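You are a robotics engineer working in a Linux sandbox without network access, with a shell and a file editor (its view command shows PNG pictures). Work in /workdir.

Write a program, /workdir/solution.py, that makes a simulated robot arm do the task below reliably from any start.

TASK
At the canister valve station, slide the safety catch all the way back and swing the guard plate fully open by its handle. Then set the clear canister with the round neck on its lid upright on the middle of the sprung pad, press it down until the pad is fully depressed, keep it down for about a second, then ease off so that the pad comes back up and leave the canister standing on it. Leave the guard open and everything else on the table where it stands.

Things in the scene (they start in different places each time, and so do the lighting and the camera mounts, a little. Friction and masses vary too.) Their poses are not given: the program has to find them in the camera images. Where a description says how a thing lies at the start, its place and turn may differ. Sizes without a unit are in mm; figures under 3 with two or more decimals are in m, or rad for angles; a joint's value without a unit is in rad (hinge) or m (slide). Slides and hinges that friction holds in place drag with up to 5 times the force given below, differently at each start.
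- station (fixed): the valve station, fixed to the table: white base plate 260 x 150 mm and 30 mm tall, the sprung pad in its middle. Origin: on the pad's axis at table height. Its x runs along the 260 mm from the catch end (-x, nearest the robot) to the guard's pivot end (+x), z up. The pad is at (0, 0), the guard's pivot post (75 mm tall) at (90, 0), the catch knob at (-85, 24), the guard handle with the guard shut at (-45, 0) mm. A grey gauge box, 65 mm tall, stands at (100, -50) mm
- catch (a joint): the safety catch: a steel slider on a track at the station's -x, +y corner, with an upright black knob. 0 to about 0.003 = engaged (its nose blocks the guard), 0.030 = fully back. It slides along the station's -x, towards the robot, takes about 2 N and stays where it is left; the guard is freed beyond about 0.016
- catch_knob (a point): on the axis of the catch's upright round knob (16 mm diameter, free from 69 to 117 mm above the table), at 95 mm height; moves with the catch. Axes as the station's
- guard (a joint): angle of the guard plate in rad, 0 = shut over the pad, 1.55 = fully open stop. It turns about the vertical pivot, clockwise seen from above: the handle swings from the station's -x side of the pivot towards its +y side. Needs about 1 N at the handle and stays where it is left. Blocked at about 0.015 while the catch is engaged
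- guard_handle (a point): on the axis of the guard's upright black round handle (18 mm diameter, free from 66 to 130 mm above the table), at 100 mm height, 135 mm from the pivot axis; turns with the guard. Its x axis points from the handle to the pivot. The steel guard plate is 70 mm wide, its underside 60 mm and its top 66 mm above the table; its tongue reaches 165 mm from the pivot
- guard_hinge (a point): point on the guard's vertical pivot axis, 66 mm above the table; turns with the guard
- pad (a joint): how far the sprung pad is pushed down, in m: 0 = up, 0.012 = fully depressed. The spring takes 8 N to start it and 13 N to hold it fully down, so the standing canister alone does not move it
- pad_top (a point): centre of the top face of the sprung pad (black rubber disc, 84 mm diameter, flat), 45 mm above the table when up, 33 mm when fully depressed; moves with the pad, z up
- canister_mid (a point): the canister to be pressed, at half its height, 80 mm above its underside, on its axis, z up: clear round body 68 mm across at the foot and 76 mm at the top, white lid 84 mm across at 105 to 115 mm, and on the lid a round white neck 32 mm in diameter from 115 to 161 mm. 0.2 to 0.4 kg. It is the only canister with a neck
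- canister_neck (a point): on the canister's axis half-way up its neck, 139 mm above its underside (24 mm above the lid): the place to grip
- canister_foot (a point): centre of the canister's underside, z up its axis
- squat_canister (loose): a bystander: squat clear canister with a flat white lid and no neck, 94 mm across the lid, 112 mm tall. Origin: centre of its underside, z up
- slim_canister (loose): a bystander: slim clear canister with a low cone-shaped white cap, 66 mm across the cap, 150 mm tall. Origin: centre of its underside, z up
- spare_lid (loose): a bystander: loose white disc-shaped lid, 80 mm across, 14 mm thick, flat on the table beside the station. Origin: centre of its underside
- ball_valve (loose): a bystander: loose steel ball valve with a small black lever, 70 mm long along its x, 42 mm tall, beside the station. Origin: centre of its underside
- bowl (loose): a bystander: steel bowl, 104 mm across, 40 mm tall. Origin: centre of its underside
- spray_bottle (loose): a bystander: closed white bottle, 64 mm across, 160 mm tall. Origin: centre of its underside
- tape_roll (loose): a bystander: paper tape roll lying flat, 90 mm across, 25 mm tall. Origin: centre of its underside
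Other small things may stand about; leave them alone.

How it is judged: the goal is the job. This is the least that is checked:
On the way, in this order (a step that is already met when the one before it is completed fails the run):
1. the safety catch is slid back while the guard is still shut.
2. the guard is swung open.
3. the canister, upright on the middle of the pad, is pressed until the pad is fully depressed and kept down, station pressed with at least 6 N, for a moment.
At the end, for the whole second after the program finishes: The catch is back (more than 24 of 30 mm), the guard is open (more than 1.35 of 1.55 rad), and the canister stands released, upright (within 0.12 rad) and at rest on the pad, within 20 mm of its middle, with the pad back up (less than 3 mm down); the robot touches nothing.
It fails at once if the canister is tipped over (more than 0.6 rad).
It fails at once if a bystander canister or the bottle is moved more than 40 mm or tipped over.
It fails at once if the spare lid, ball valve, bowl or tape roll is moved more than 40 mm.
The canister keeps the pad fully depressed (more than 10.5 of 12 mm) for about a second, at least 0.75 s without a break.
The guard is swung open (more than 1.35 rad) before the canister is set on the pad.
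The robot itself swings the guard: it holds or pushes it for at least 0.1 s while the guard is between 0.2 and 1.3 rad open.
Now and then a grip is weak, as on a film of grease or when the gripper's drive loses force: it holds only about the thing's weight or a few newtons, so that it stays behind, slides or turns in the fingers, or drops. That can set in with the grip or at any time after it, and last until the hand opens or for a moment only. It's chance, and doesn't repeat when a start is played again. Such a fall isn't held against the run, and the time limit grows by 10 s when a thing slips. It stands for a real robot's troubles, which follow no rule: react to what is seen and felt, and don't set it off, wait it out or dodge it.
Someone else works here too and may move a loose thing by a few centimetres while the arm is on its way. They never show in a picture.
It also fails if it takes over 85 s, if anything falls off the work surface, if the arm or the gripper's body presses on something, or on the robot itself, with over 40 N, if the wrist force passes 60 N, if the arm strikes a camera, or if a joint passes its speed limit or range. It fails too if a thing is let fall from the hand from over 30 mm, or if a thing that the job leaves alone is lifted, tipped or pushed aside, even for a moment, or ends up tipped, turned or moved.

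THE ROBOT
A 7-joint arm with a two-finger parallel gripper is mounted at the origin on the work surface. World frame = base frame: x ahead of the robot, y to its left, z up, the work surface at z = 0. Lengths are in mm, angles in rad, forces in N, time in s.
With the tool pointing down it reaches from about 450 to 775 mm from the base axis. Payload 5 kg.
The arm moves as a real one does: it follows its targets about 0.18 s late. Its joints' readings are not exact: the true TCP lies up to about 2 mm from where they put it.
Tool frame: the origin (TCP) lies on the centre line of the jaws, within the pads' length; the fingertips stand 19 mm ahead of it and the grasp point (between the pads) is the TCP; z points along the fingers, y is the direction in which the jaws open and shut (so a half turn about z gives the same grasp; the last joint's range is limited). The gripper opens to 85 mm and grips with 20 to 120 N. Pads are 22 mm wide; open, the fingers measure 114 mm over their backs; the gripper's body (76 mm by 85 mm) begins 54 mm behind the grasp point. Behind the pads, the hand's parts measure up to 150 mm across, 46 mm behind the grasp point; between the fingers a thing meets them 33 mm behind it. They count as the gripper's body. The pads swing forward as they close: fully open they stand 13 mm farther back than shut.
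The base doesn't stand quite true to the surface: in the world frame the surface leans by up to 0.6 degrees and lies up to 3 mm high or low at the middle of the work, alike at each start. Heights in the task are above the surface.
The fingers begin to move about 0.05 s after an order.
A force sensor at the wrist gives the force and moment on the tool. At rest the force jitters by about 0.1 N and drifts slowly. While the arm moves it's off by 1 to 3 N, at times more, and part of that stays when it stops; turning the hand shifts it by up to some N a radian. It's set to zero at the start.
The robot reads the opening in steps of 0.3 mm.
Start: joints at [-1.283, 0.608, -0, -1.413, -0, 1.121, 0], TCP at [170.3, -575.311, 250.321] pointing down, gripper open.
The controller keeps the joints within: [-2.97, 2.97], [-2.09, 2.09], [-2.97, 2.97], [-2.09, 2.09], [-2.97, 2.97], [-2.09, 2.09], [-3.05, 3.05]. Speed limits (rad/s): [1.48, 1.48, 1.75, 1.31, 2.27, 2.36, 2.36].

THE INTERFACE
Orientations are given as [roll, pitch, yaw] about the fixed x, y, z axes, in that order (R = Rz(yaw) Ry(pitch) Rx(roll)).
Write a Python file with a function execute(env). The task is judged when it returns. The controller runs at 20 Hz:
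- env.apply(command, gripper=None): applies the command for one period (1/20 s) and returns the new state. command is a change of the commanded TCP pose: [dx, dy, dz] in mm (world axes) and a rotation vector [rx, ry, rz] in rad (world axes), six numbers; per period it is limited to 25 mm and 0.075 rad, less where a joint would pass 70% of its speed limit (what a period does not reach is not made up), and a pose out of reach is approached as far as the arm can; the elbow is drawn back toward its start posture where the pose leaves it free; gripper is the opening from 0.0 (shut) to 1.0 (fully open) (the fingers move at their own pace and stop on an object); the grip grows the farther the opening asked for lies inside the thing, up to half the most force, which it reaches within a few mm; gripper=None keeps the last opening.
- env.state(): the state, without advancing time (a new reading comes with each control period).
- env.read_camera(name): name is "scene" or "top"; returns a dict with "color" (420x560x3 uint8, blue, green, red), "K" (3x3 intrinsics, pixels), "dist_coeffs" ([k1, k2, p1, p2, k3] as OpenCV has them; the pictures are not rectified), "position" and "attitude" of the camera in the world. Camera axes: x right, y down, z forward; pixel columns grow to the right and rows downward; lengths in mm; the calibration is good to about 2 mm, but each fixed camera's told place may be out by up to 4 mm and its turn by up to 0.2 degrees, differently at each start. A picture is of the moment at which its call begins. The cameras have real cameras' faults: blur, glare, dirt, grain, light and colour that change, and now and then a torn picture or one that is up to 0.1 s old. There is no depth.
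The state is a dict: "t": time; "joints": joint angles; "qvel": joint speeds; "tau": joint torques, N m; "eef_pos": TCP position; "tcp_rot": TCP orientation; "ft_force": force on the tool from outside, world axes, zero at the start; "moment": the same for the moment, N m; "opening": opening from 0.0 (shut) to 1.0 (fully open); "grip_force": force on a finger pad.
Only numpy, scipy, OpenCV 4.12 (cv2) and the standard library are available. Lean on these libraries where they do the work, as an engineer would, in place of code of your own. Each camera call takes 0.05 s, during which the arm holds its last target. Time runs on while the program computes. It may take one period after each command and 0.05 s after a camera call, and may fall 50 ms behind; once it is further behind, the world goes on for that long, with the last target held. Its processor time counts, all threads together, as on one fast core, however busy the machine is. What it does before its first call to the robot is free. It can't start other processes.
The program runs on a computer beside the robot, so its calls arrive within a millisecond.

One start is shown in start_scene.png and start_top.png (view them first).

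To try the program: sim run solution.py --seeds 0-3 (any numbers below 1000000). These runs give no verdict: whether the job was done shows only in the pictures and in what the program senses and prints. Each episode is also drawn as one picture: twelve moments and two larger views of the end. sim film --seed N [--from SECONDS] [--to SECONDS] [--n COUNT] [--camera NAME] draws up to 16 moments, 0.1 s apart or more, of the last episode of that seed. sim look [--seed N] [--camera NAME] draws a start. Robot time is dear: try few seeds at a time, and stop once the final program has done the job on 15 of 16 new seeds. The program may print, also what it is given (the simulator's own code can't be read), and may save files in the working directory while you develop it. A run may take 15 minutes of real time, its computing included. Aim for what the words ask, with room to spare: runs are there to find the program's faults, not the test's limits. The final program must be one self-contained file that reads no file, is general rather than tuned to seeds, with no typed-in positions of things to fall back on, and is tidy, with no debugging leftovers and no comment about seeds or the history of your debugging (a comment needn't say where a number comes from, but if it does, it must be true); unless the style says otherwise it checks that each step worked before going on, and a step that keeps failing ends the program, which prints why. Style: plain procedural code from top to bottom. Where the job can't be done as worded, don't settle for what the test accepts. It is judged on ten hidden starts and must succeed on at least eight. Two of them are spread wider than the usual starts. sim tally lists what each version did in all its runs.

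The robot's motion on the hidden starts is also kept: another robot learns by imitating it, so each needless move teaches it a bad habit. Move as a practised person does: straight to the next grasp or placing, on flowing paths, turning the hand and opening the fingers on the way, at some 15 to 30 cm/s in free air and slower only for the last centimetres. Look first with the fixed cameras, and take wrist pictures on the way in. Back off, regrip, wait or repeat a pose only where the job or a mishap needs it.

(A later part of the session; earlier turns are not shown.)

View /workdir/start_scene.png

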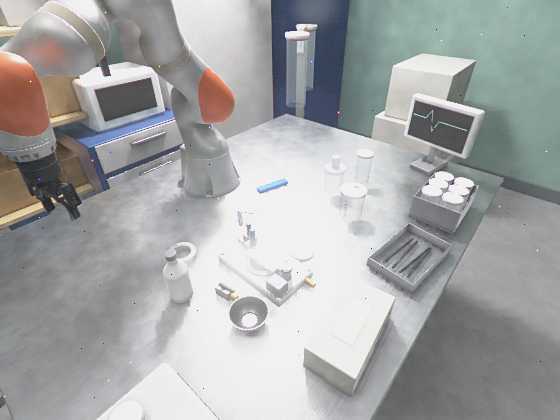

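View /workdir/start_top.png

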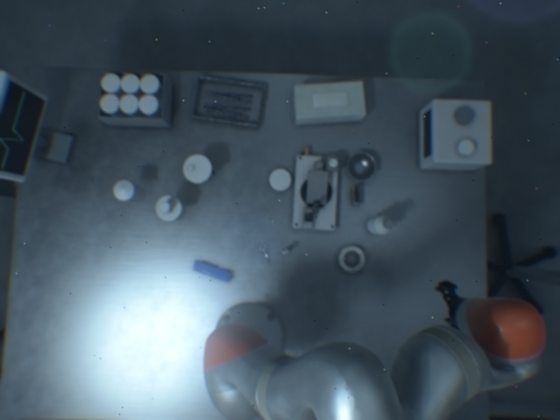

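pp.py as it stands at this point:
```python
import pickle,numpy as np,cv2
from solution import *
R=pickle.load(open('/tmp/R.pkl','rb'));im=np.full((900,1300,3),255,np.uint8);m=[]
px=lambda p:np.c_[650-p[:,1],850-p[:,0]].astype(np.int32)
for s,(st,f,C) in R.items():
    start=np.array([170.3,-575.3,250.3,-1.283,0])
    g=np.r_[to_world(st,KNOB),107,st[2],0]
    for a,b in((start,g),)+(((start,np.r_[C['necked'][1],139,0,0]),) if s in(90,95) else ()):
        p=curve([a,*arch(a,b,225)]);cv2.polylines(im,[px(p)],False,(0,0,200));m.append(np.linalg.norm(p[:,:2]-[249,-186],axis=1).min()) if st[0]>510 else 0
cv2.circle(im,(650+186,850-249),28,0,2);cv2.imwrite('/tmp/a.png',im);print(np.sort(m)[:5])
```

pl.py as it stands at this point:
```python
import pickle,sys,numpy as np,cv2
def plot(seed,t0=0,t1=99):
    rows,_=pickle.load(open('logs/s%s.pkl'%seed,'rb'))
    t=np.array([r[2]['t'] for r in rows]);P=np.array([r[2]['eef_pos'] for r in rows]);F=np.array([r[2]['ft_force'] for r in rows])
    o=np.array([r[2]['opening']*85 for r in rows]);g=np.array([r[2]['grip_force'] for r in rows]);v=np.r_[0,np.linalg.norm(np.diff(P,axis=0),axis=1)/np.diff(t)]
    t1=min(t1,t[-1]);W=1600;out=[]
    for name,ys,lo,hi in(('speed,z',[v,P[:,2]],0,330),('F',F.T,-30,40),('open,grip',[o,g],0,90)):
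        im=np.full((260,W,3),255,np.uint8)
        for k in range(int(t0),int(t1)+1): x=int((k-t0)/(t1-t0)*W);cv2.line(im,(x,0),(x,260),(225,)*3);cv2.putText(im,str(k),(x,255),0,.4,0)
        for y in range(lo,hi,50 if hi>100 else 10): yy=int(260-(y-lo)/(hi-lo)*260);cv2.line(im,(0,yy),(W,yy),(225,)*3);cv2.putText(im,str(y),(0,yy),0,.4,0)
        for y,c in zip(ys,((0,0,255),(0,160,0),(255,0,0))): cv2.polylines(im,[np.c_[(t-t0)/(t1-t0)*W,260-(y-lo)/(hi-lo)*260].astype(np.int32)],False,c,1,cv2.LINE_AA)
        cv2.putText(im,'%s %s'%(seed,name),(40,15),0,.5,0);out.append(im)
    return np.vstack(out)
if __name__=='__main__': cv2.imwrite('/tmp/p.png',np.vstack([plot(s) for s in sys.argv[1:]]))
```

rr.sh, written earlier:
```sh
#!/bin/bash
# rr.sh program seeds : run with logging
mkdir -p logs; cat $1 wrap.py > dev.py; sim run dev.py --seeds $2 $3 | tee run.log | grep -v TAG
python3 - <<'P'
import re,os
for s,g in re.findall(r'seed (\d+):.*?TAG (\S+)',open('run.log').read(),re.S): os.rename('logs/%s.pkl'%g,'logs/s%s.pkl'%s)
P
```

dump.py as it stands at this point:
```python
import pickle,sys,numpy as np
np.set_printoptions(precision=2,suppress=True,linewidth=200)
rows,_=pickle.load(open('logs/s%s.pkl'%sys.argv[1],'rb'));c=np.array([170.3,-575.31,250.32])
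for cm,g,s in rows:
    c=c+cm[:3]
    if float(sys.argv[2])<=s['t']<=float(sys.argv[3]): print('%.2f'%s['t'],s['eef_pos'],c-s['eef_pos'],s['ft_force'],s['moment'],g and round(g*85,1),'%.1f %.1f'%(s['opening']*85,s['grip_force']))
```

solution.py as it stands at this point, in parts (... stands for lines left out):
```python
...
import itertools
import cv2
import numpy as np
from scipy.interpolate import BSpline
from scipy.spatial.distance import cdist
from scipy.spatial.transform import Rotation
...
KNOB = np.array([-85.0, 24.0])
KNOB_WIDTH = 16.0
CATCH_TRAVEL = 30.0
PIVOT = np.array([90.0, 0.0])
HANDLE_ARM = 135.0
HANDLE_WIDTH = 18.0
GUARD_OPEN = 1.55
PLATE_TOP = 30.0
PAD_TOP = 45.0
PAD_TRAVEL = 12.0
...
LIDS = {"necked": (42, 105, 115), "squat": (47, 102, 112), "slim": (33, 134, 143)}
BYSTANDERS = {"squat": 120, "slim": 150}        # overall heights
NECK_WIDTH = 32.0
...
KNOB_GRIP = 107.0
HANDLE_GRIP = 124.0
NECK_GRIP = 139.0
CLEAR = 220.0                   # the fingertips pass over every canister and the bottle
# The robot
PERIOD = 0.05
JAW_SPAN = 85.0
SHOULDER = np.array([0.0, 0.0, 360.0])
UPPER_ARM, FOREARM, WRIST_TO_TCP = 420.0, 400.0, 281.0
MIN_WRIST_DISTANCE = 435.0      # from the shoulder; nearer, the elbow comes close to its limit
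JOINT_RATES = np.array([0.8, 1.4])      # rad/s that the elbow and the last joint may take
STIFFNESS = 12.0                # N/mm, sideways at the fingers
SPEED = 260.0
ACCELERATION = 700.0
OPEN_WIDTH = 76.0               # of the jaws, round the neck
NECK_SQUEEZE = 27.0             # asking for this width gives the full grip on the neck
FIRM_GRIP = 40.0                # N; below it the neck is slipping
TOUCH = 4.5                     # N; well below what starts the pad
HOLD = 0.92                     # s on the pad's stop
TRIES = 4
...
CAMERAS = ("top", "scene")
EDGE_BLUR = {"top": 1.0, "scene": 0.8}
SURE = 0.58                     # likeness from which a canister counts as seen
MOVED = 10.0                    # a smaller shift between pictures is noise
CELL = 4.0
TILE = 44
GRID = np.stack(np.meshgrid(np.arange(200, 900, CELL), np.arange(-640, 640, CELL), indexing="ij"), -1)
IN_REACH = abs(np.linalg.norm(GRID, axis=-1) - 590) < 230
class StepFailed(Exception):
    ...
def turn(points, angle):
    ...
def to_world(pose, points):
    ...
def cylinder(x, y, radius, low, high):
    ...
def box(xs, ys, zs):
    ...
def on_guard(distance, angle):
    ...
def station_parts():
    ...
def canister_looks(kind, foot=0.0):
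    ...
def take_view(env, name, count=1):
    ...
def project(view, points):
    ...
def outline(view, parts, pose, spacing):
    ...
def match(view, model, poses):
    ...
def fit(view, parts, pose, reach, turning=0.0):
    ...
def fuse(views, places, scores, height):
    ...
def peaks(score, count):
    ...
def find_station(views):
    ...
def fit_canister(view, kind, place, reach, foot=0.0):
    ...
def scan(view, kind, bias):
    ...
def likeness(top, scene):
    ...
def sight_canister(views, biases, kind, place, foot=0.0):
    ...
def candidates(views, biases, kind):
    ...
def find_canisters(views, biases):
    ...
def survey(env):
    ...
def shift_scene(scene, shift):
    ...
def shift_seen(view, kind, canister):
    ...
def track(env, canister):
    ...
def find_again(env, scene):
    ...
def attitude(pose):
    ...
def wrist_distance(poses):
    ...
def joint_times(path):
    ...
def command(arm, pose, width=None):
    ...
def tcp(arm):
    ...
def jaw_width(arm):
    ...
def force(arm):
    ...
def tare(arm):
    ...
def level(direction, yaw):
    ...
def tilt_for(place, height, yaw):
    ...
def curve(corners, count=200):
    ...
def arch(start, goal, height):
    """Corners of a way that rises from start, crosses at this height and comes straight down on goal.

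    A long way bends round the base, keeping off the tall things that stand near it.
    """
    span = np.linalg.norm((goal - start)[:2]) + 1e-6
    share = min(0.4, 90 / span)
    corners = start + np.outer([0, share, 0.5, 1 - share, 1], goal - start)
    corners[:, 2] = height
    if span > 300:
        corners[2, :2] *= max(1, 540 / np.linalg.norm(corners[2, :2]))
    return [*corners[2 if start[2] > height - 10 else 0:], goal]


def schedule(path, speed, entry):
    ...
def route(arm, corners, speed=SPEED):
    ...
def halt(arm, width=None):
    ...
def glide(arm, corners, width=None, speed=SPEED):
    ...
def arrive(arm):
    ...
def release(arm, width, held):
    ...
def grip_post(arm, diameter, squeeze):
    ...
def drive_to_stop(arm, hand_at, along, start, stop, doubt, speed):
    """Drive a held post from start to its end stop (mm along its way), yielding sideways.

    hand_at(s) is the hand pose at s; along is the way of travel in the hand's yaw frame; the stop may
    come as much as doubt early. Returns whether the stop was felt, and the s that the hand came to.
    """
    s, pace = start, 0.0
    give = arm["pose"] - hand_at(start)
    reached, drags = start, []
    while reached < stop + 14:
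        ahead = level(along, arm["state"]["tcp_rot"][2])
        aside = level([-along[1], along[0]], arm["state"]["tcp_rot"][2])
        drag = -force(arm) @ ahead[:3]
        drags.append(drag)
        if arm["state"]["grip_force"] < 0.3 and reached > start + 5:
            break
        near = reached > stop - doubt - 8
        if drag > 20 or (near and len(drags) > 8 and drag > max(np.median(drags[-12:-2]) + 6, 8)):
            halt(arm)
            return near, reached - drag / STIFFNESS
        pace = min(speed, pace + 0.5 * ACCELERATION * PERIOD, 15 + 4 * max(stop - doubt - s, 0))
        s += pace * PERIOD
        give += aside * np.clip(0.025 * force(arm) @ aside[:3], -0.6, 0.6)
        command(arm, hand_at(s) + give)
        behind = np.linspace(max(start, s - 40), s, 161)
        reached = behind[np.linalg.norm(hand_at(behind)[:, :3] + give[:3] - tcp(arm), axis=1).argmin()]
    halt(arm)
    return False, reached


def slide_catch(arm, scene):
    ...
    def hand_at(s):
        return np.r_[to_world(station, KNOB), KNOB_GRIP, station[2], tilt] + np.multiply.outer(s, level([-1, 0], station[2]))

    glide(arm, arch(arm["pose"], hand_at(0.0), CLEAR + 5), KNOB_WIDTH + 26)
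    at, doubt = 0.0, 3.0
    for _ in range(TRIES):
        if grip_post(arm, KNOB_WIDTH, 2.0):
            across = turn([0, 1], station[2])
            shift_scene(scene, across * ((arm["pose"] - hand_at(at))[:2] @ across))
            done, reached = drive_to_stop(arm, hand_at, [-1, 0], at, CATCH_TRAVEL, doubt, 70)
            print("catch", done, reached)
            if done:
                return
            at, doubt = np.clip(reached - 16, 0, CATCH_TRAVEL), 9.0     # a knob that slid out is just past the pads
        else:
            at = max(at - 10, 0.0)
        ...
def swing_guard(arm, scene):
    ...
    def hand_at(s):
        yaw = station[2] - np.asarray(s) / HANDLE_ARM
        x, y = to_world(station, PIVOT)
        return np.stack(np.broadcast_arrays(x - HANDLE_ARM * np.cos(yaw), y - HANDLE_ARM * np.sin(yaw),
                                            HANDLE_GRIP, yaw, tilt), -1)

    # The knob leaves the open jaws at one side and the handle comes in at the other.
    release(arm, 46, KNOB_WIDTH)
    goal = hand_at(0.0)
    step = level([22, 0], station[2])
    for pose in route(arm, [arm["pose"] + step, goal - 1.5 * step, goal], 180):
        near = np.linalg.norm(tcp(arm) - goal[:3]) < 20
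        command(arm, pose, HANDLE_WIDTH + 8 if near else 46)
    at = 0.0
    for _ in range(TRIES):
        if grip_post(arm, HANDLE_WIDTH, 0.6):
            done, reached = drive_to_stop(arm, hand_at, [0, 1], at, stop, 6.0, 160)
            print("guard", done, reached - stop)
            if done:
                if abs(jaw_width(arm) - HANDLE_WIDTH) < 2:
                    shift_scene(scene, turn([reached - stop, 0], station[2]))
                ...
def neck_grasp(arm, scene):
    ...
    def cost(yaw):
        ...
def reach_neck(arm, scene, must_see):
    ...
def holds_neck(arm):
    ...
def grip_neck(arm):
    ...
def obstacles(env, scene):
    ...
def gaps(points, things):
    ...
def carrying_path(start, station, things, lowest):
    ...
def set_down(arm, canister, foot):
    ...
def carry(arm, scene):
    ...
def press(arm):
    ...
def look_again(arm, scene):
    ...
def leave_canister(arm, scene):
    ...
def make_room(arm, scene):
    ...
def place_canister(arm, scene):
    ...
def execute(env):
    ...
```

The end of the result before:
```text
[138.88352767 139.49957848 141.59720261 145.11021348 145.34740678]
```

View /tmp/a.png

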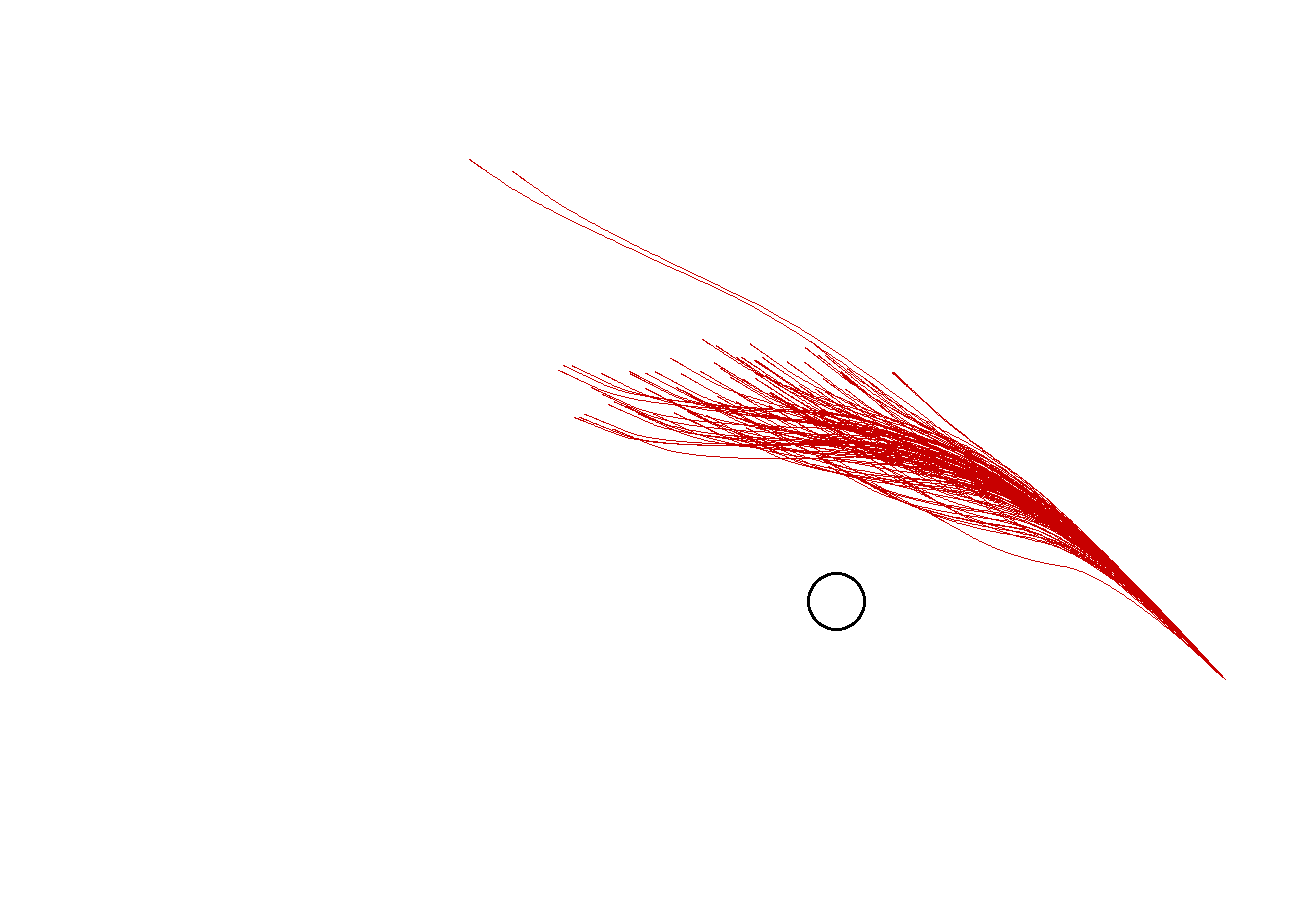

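```bash
cd /workdir; python3 - <<'E'
s=open('solution.py').read()
i=s.index("    span = np.linalg.norm((goal - start)[:2])");j=s.index("    return [*corners[2 if")
s=s[:i]+'''    middle = (start + goal) / 2
    start_radius, middle_radius, goal_radius = np.linalg.norm([start[:2], middle[:2], goal[:2]], axis=1)
    middle[:2] *= max(1, min(540, (start_radius + goal_radius) / 2) / middle_radius)
    share = min(0.8, 180 / (np.linalg.norm((goal - start)[:2]) + 1e-6))
    corners = np.array([start, start + share * (middle - start), middle, goal + share * (middle - goal), goal])
    corners[:, 2] = height
'''+s[j:]
open('solution.py','w').write(s)
E
python3 pp.py; for s in 3 95 55 78; do ./rr.sh solution.py $s --film | grep -v '\] \(True\|False\) \['; done; python3 pl.py 3 95
```

View /tmp/p.png

```text
[147.14532659 149.67864043 150.59972169 152.91511279 153.36851618]
seed 3: ran (25.39 s, 0.49 s of it while the program computed)
  peaks (forces smoothed over 0.04 s; joint_speed as a share of its limit): {'wrist_N': 22.26, 'joint_speed': 0.54}; upsets: ['canister was moved 25 mm at 12.5 s']
  printed:
     0.79 [ 5.1750e+02 -1.8372e+02  4.0000e-02] {'necked': (array([555., 361.]), np.float64(1.03)), 'squat': (array([412., 172.]), np.float64(2.67)), 'slim': (array([605., 209.]), np.float64(1.39))}
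     6.49 catch True 29.505601608368945
    10.74 guard True 1.0673023140532507
    10.74 [ 5.1850e+02 -1.8229e+02  4.0000e-02]
    15.14 carry 145.0 575.0 569.0
    19.84 there
    22.24 press 187.0080373233267 173.85707594550362
    24.09 end [ 4.33333333 -1.        ] 0.7206140756607056
seed 3 drawn, picture: /workdir/pics/film_128_3.png
1 run
seed 95: ran (30.0 s, 0.5 s of it while the program computed)
  peaks (forces smoothed over 0.04 s; joint_speed as a share of its limit): {'wrist_N': 23.09, 'joint_speed': 0.54}; upsets: ['canister was moved 34 mm at 4.2 s']
  printed:
     0.80 [ 5.2683e+02 -5.3800e+00 -6.0000e-02] {'necked': (array([678., 137.]), np.float64(1.74)), 'squat': (array([491., 387.]), np.float64(2.46)), 'slim': (array([446., 179.]), np.float64(2.5))}
    14.05 catch True 28.45836417146523
    18.20 guard True -1.4406213031244874
    18.20 [ 5.2547e+02 -4.0400e+00 -6.0000e-02]
    21.70 carry 100.0 323.0 265.0
    24.55 there
    26.85 press 185.40261105559847 172.78977124646747
    28.70 end [-2.          0.66666667] 0.9889184832572937
seed 95 drawn, picture: /workdir/pics/film_129_95.png
1 run
seed 55: ran (25.67 s, 0.47 s of it while the program computed)
  peaks (forces smoothed over 0.04 s; joint_speed as a share of its limit): {'wrist_N': 24.72, 'joint_speed': 0.5}; upsets: ['canister was moved 21 mm at 14.0 s']
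  printed:
     0.78 [ 5.1709e+02  3.0590e+01 -1.3000e-01] {'necked': (array([369., 380.]), np.float64(1.37)), 'squat': (array([568., 270.]), np.float64(2.5)), 'slim': (array([441., 174.]), np.float64(2.02))}
     7.12 catch True 28.300625189588946
    11.88 guard True 7.467574028059431
    11.88 [ 5.2443e+02  2.9050e+01 -1.3000e-01]
    16.18 carry 175.0 394.0 393.0
    20.27 there
    22.52 press 185.4612579584284 173.1460707240533
    24.38 end [-0.33333333  0.        ] 0.9230566620826721
seed 55 drawn, picture: /workdir/pics/film_130_55.png
1 run
seed 78: ran (24.75 s, 0.4 s of it while the program computed)
  peaks (forces smoothed over 0.04 s; joint_speed as a share of its limit): {'wrist_N': 21.2, 'joint_speed': 0.53}; upsets: ['canister was moved 18 mm at 12.9 s']
  printed:
     0.70 [5.3308e+02 3.2100e+01 1.7000e-01] {'necked': (array([391., 443.]), np.float64(0.84)), 'squat': (array([424., 200.]), np.float64(1.51)), 'slim': (array([651., 243.]), np.float64(1.32))}
     7.10 catch True 28.691190463413193
    11.35 guard True 0.11538832089689777
    11.35 [5.3298e+02 3.3360e+01 1.7000e-01]
    15.50 carry 145.0 418.0 418.0
    19.40 there
    21.60 press 185.41241806918688 173.1417892244401
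    23.45 end [-1.33333333  1.33333333] 0.7231930494308472
seed 78 drawn, picture: /workdir/pics/film_131_78.png
1 run
```

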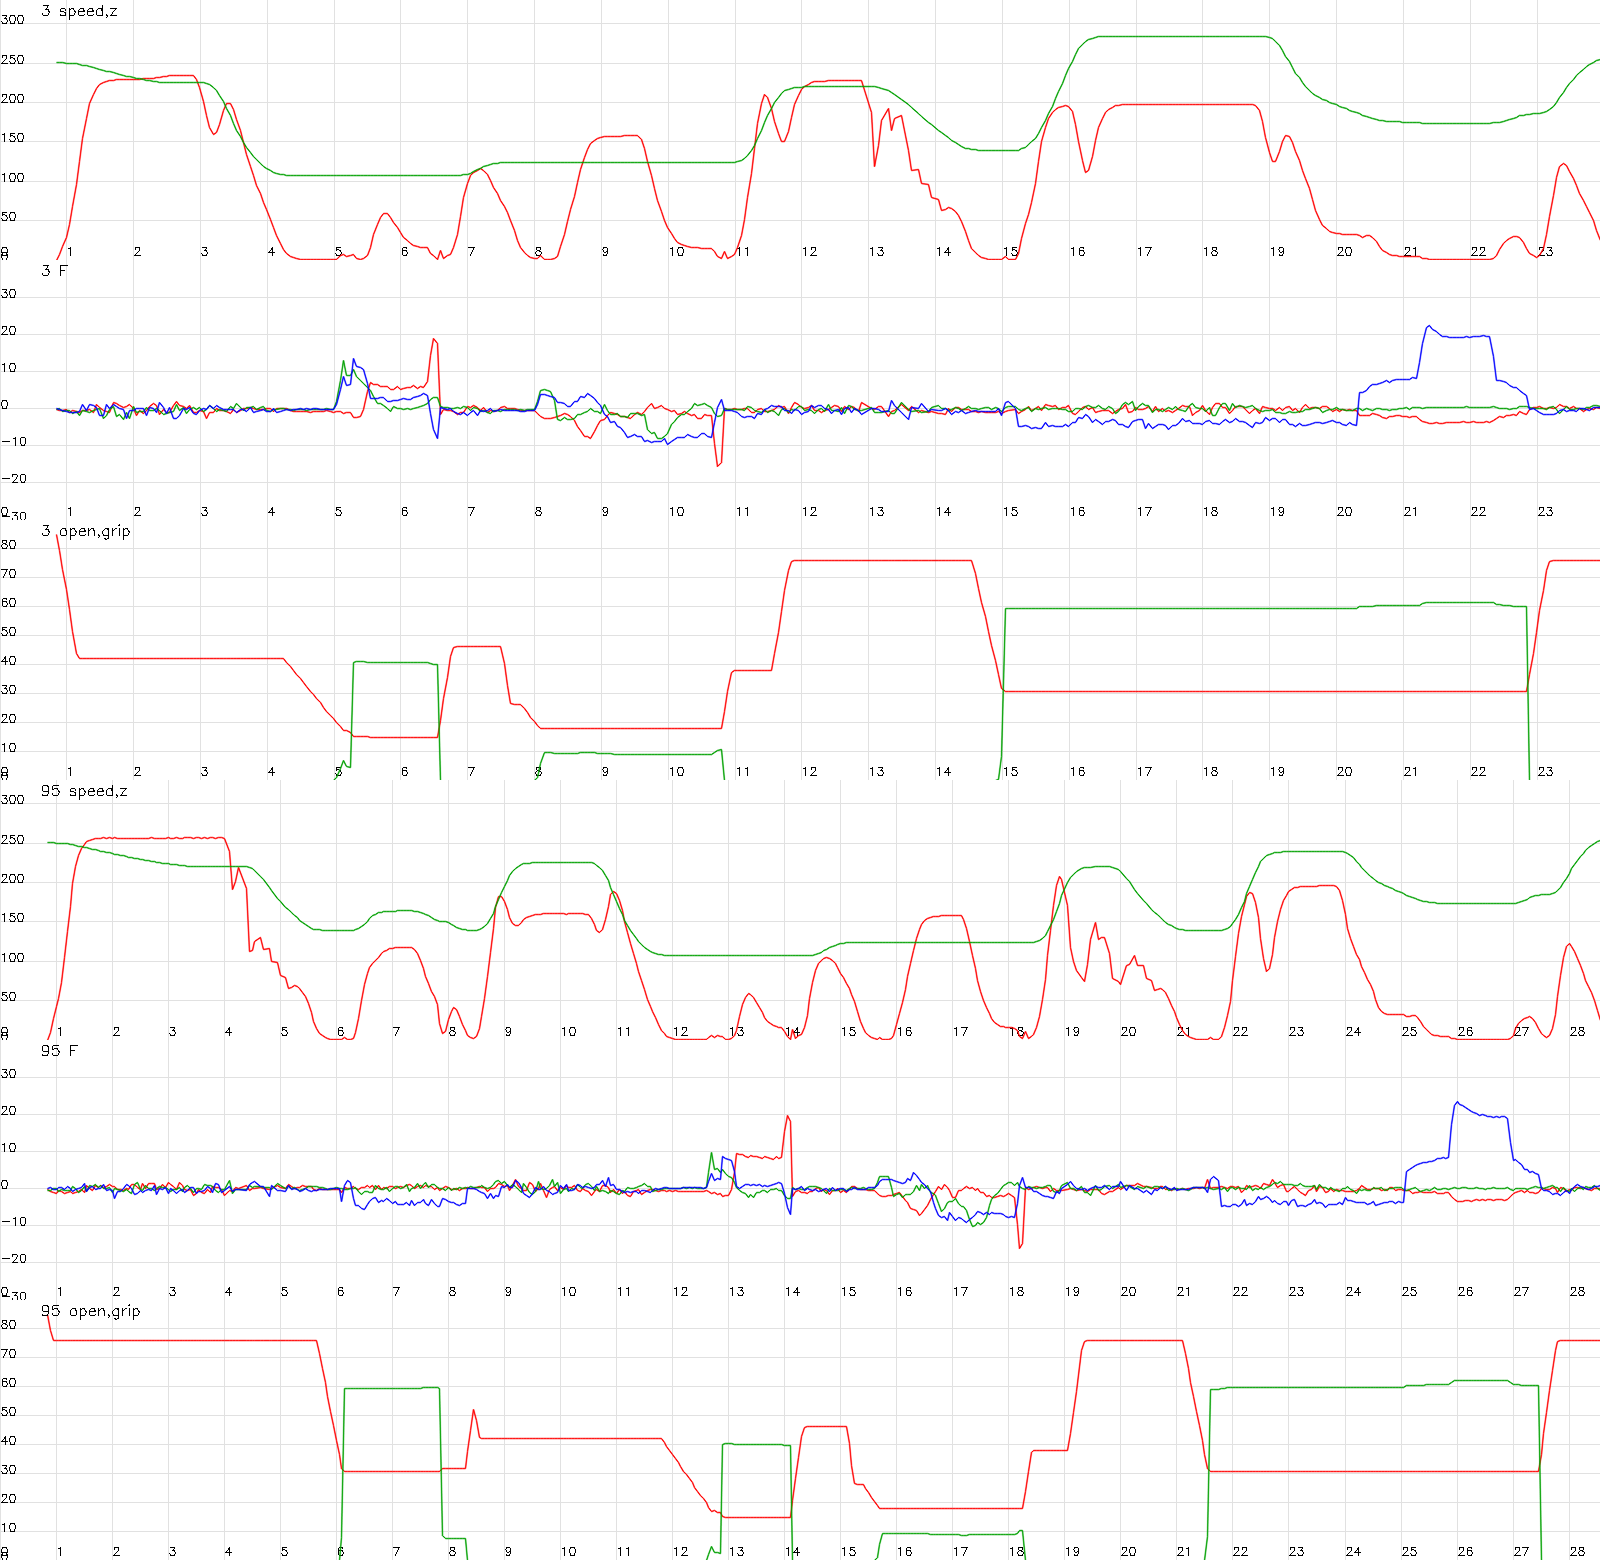

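View /workdir/pics/film_129_95.png

```bash
cd /workdir; python3 - <<'E'
s=open('solution.py').read()
def rep(a,b):
    global s
    assert s.count(a)==1,a
    s=s.replace(a,b)
rep("return near, reached - drag / STIFFNESS","return near, reached")
rep("STIFFNESS = 12.0                # N/mm, sideways at the fingers\n","FLEX = 1.2                      # of the fingers and the arm, when an end stop is felt\n")
rep('''                    shift_scene(scene, turn([reached - stop, 0], station[2]))''','''                    ahead = turn([1, 0], station[2])
                    shift_scene(scene, ahead * ((arm["pose"] - hand_at(stop))[:2] @ ahead - FLEX))''')
rep("np.clip(reached - 16, 0, CATCH_TRAVEL), 9.0     # a knob that slid out is just past the pads","np.clip(reached - 17, -8, CATCH_TRAVEL), 9.0    # a knob that slid out is just past the pads")
rep("at = max(at - 10, 0.0)","at = max(at - 8, -8)")
open('solution.py','w').write(s)
w=open('wrap.py').read().replace("    finally:\n","    finally:\n        for n in ('top','scene','scene','scene'): e.read_camera(n)\n")
open('wrap.py','w').write(w)
E
cat > ev.py <<'E'
import pickle,sys,numpy as np,cv2,vis,solution as S
np.set_printoptions(precision=1,suppress=True)
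class Env:
    def __init__(s,shots): s.q=list(shots)
    def read_camera(s,n): return s.q.pop(0)[2]
tiles=[]
for seed in sys.argv[1:]:
    rows,shots=pickle.load(open('logs/s%s.pkl'%seed,'rb'))
    sc=S.survey(Env(shots));v=S.take_view(Env(shots[-3:]),'scene',3);st=sc['station'].copy();st[:2]+=sc['biases'][1]
    f=lambda parts:S.match(v,S.outline(v,parts,st,2.),st[None])[0]
    G=np.arange(1.2,1.7,.01);C=np.arange(0,38.)
    g=G[np.argmax([f([vis.station_parts(30,a)[i] for i in(10,12)]) for a in G])];c=C[np.argmax([f(vis.station_parts(a,1.55)[8:10]) for a in C])]
    p,q=S.fit_canister(v,'necked',st[:2],30,45)
    by={}
    for k in S.BYSTANDERS:
        a,b=S.fit_canister(v,k,sc['canisters'][k]['seen'][1],30);by[k]='%.1f(%.1f)'%(np.linalg.norm(a-sc['canisters'][k]['seen'][1]),b)
    t=np.array([r[2]['t'] for r in rows]);F=np.array([r[2]['ft_force'][2] for r in rows]);z=np.array([r[2]['eef_pos'][2] for r in rows]);gf=np.array([r[2]['grip_force'] for r in rows]);o=np.array([r[2]['opening']*85 for r in rows])
    m=(F>13)&(z>160)&(o>28);weak=[round(float(x),1) for x in t[1:][(gf[1:]<.7*gf[:-1])&(gf[1:]>.3)&(gf[:-1]>7)]]
    print(seed,'guard %.2f catch %.0f'%(g,c),'off %.1f(%.1f)'%(np.linalg.norm(p-st[:2]),q),by,'hard %.2f'%(m.sum()*.05),'down %.2f'%(((z<z[m].mean()+1.3)&(z>160)&(abs(t-t[m].mean())<1.5)).sum()*.05) if m.any() else '','T %.1f'%t[-1],'sag',weak)
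    a=np.hstack([shots[3][2]['color'][120:330,160:440],shots[-1][2]['color'][120:330,160:440]]).copy();cv2.putText(a,seed,(5,20),0,.7,(0,255,255),2);tiles.append(a)
tiles+=[tiles[0]*0]*(-len(tiles)%3)
cv2.imwrite('/tmp/e.png',np.vstack([np.hstack(tiles[i:i+3]) for i in range(0,len(tiles),3)]))
E
./rr.sh solution.py 200-205 | grep -v '\] \(True\|False\) \['; python3 ev.py 200 201 202 203 204 205
```

View /tmp/e.png

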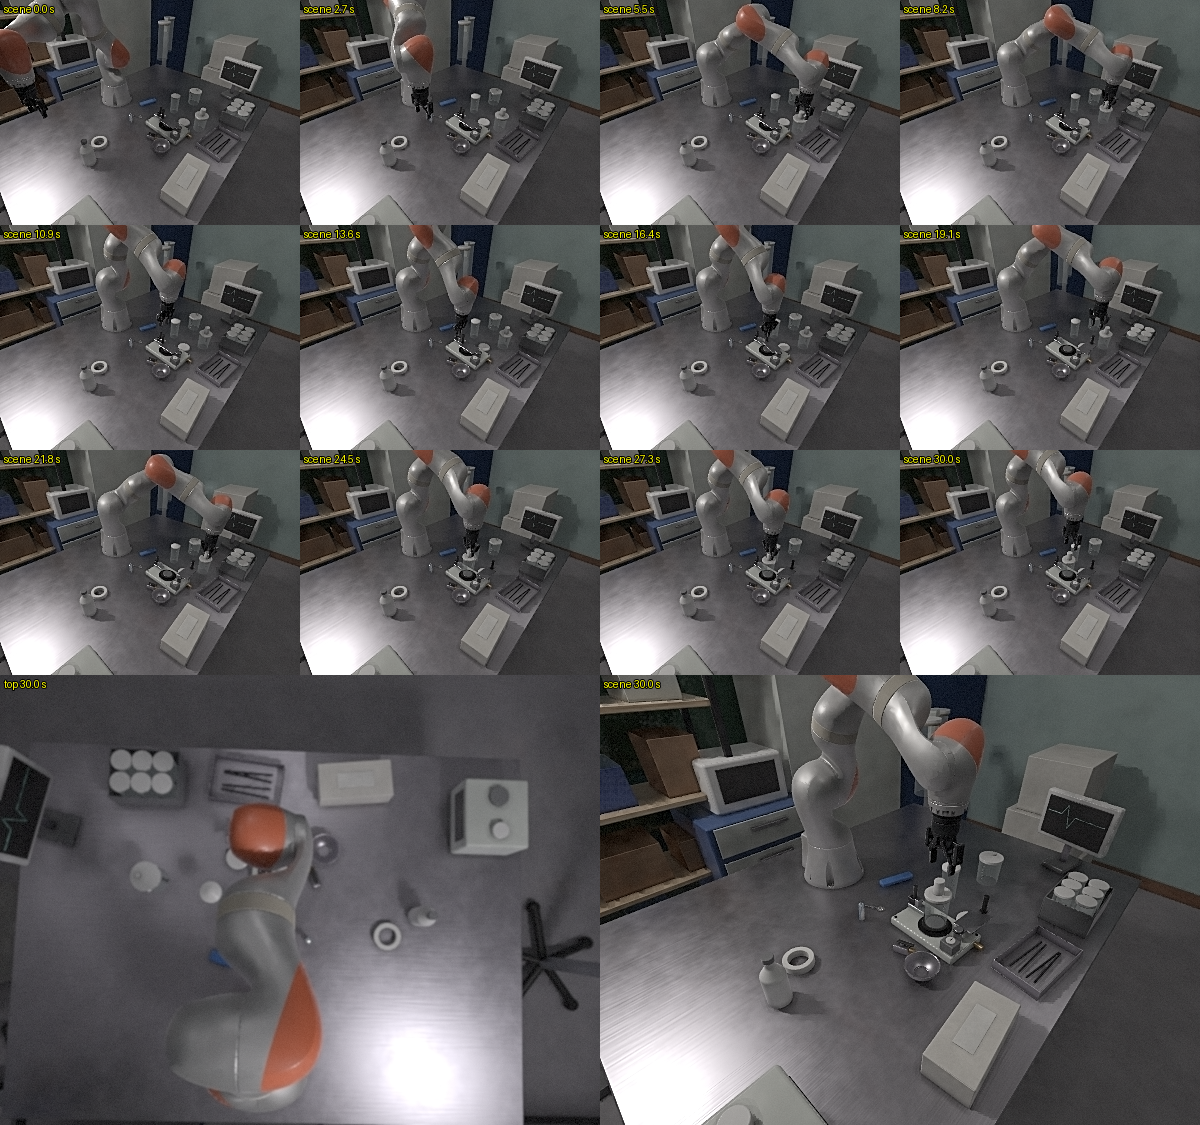

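```text
seed 200: ran (22.82 s, 0.53 s of it while the program computed)
  peaks (forces smoothed over 0.04 s; joint_speed as a share of its limit): {'wrist_N': 22.6, 'joint_speed': 0.52}
  printed:
     0.82 [ 5.7285e+02 -9.9970e+01 -1.6000e-01] {'necked': (array([506., 171.]), np.float64(1.86)), 'squat': (array([625., 176.]), np.float64(2.81)), 'slim': (array([479., 318.]), np.float64(2.98))}
     6.78 catch True 29.1581664
    11.18 guard True 4.096238417920006
    11.18 [ 5.7387e+02 -9.9550e+01 -1.6000e-01]
    14.72 carry 80.0 279.0 279.0
    17.18 there
    19.48 press 185.3884665867344 172.80985971161473
    21.32 end [-3.33333333  3.        ] 0.9673311114311218
seed 201: ran (24.18 s, 0.53 s of it while the program computed)
  peaks (forces smoothed over 0.04 s; joint_speed as a share of its limit): {'wrist_N': 21.49, 'joint_speed': 0.54}
  printed:
     0.83 [ 5.1088e+02 -9.7840e+01  4.0000e-02] {'necked': (array([626., 311.]), np.float64(1.85)), 'squat': (array([471., 329.]), np.float64(2.99)), 'slim': (array([407., 147.]), np.float64(2.92))}
     6.78 catch True 28.693193100000002
    11.13 guard True 1.3462384179200058
    11.13 [ 5.0998e+02 -9.9930e+01  4.0000e-02]
    15.08 carry 80.0 447.0 424.0
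    18.33 there
    20.83 press 187.0337742095471 173.33985474184502
    22.68 end [-0.66666667 -1.        ] 0.7664609551429749
seed 202: ran (24.82 s, 0.57 s of it while the program computed)
  peaks (forces smoothed over 0.04 s; joint_speed as a share of its limit): {'wrist_N': 26.87, 'joint_speed': 0.54}
  printed:
     0.87 [ 5.5926e+02 -1.0930e+02  1.0000e-01] {'necked': (array([373., 248.]), np.float64(0.98)), 'squat': (array([569., 227.]), np.float64(1.75)), 'slim': (array([460., 167.]), np.float64(1.55))}
     6.92 catch True 30.274702200000004
    11.12 guard True 0.8462384179200058
    11.12 [ 5.5889e+02 -1.0808e+02  1.0000e-01]
    15.07 carry 175.0 403.0 403.0
    19.22 there
    21.47 press 185.41426846554396 173.11511510445234
    23.32 end [ 0.33333333 -1.66666667] 0.747094988822937
seed 203: ran (25.92 s, 0.57 s of it while the program computed)
  peaks (forces smoothed over 0.04 s; joint_speed as a share of its limit): {'wrist_N': 22.6, 'joint_speed': 0.52}; upsets: ['canister was moved 23 mm at 14.2 s']
  printed:
     0.87 [ 5.5396e+02 -6.5030e+01 -1.3000e-01] {'necked': (array([520., 432.]), np.float64(1.61)), 'squat': (array([605., 251.]), np.float64(2.45)), 'slim': (array([394., 185.]), np.float64(2.49))}
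     7.02 catch True 30.0338181
    11.32 guard True 2.5962384179200058
    11.32 [ 5.5431e+02 -6.9170e+01 -1.3000e-01]
    16.42 carry 80.0 527.0 521.0
    20.07 there
    22.57 press 187.03346105621577 173.55372567462183
    24.42 end [-0.66666667  2.        ] 0.7933159470558167
seed 204: ran (25.79 s, 0.49 s of it while the program computed)
  peaks (forces smoothed over 0.04 s; joint_speed as a share of its limit): {'wrist_N': 22.97, 'joint_speed': 0.51}
  printed:
     0.79 [ 5.0194e+02  7.1000e-01 -1.4000e-01] {'necked': (array([414., 453.]), np.float64(1.87)), 'squat': (array([446., 202.]), np.float64(2.66)), 'slim': (array([609., 207.]), np.float64(1.62))}
     7.19 catch True 30.918844800000002
    11.49 guard True -0.15376158207999424
    11.49 [ 5.0042e+02  2.1900e+00 -1.4000e-01]
    15.89 carry 145.0 461.0 461.0
    19.99 there
    22.44 press 187.01503415050345 173.53288358266494
    24.29 end [-2.66666667  2.66666667] 0.9258710145950317
seed 205: ran (22.82 s, 0.47 s of it while the program computed)
  peaks (forces smoothed over 0.04 s; joint_speed as a share of its limit): {'wrist_N': 26.69, 'joint_speed': 0.53}; upsets: ['canister was moved 21 mm at 12.5 s']
  printed:
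     0.78 [ 5.3940e+02 -2.1383e+02 -1.5000e-01] {'necked': (array([543., 122.]), np.float64(1.68)), 'squat': (array([509., 363.]), np.float64(2.97)), 'slim': (array([643., 219.]), np.float64(2.74))}
     6.53 catch True 29.8237914
    10.97 guard True 4.596238417920006
    10.97 [ 5.4076e+02 -2.1612e+02 -1.5000e-01]
    14.57 carry 80.0 318.0 315.0
    17.18 there
    19.48 press 185.4488101453914 172.96080754310393
    21.32 end [-4.33333333  2.66666667] 0.640058696269989
seed 200 drawn, picture: /workdir/pics/film_137_200.png
seed 201 drawn, picture: /workdir/pics/film_137_201.png
seed 202 drawn, picture: /workdir/pics/film_137_202.png
seed 203 drawn, picture: /workdir/pics/film_137_203.png
seed 204 drawn, picture: /workdir/pics/film_137_204.png
seed 205 drawn, picture: /workdir/pics/film_137_205.png
6 run
200 guard 1.56 catch 30 off 4.5(1.0) {'squat': '0.7(1.4)', 'slim': '0.7(1.5)'} hard 1.10 down 1.50 T 21.2 sag []
201 guard 1.55 catch 32 off 1.2(0.8) {'squat': '0.7(1.5)', 'slim': '1.4(0.6)'} hard 1.10 down 1.50 T 22.5 sag []
202 guard 1.55 catch 30 off 1.4(0.7) {'squat': '0.3(0.7)', 'slim': '26.1(0.1)'} hard 1.15 down 1.50 T 23.2 sag []
203 guard 1.56 catch 29 off 2.1(0.8) {'squat': '3.3(0.9)', 'slim': '32.8(0.5)'} hard 1.15 down 1.55 T 24.3 sag []
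204 guard 1.56 catch 32 off 3.3(0.9) {'squat': '0.7(1.4)', 'slim': '0.0(1.4)'} hard 1.10 down 1.50 T 24.1 sag []
205 guard 1.57 catch 31 off 5.1(0.6) {'squat': '0.0(1.5)', 'slim': '0.0(1.4)'} hard 1.15 down 1.50 T 21.2 sag []
```

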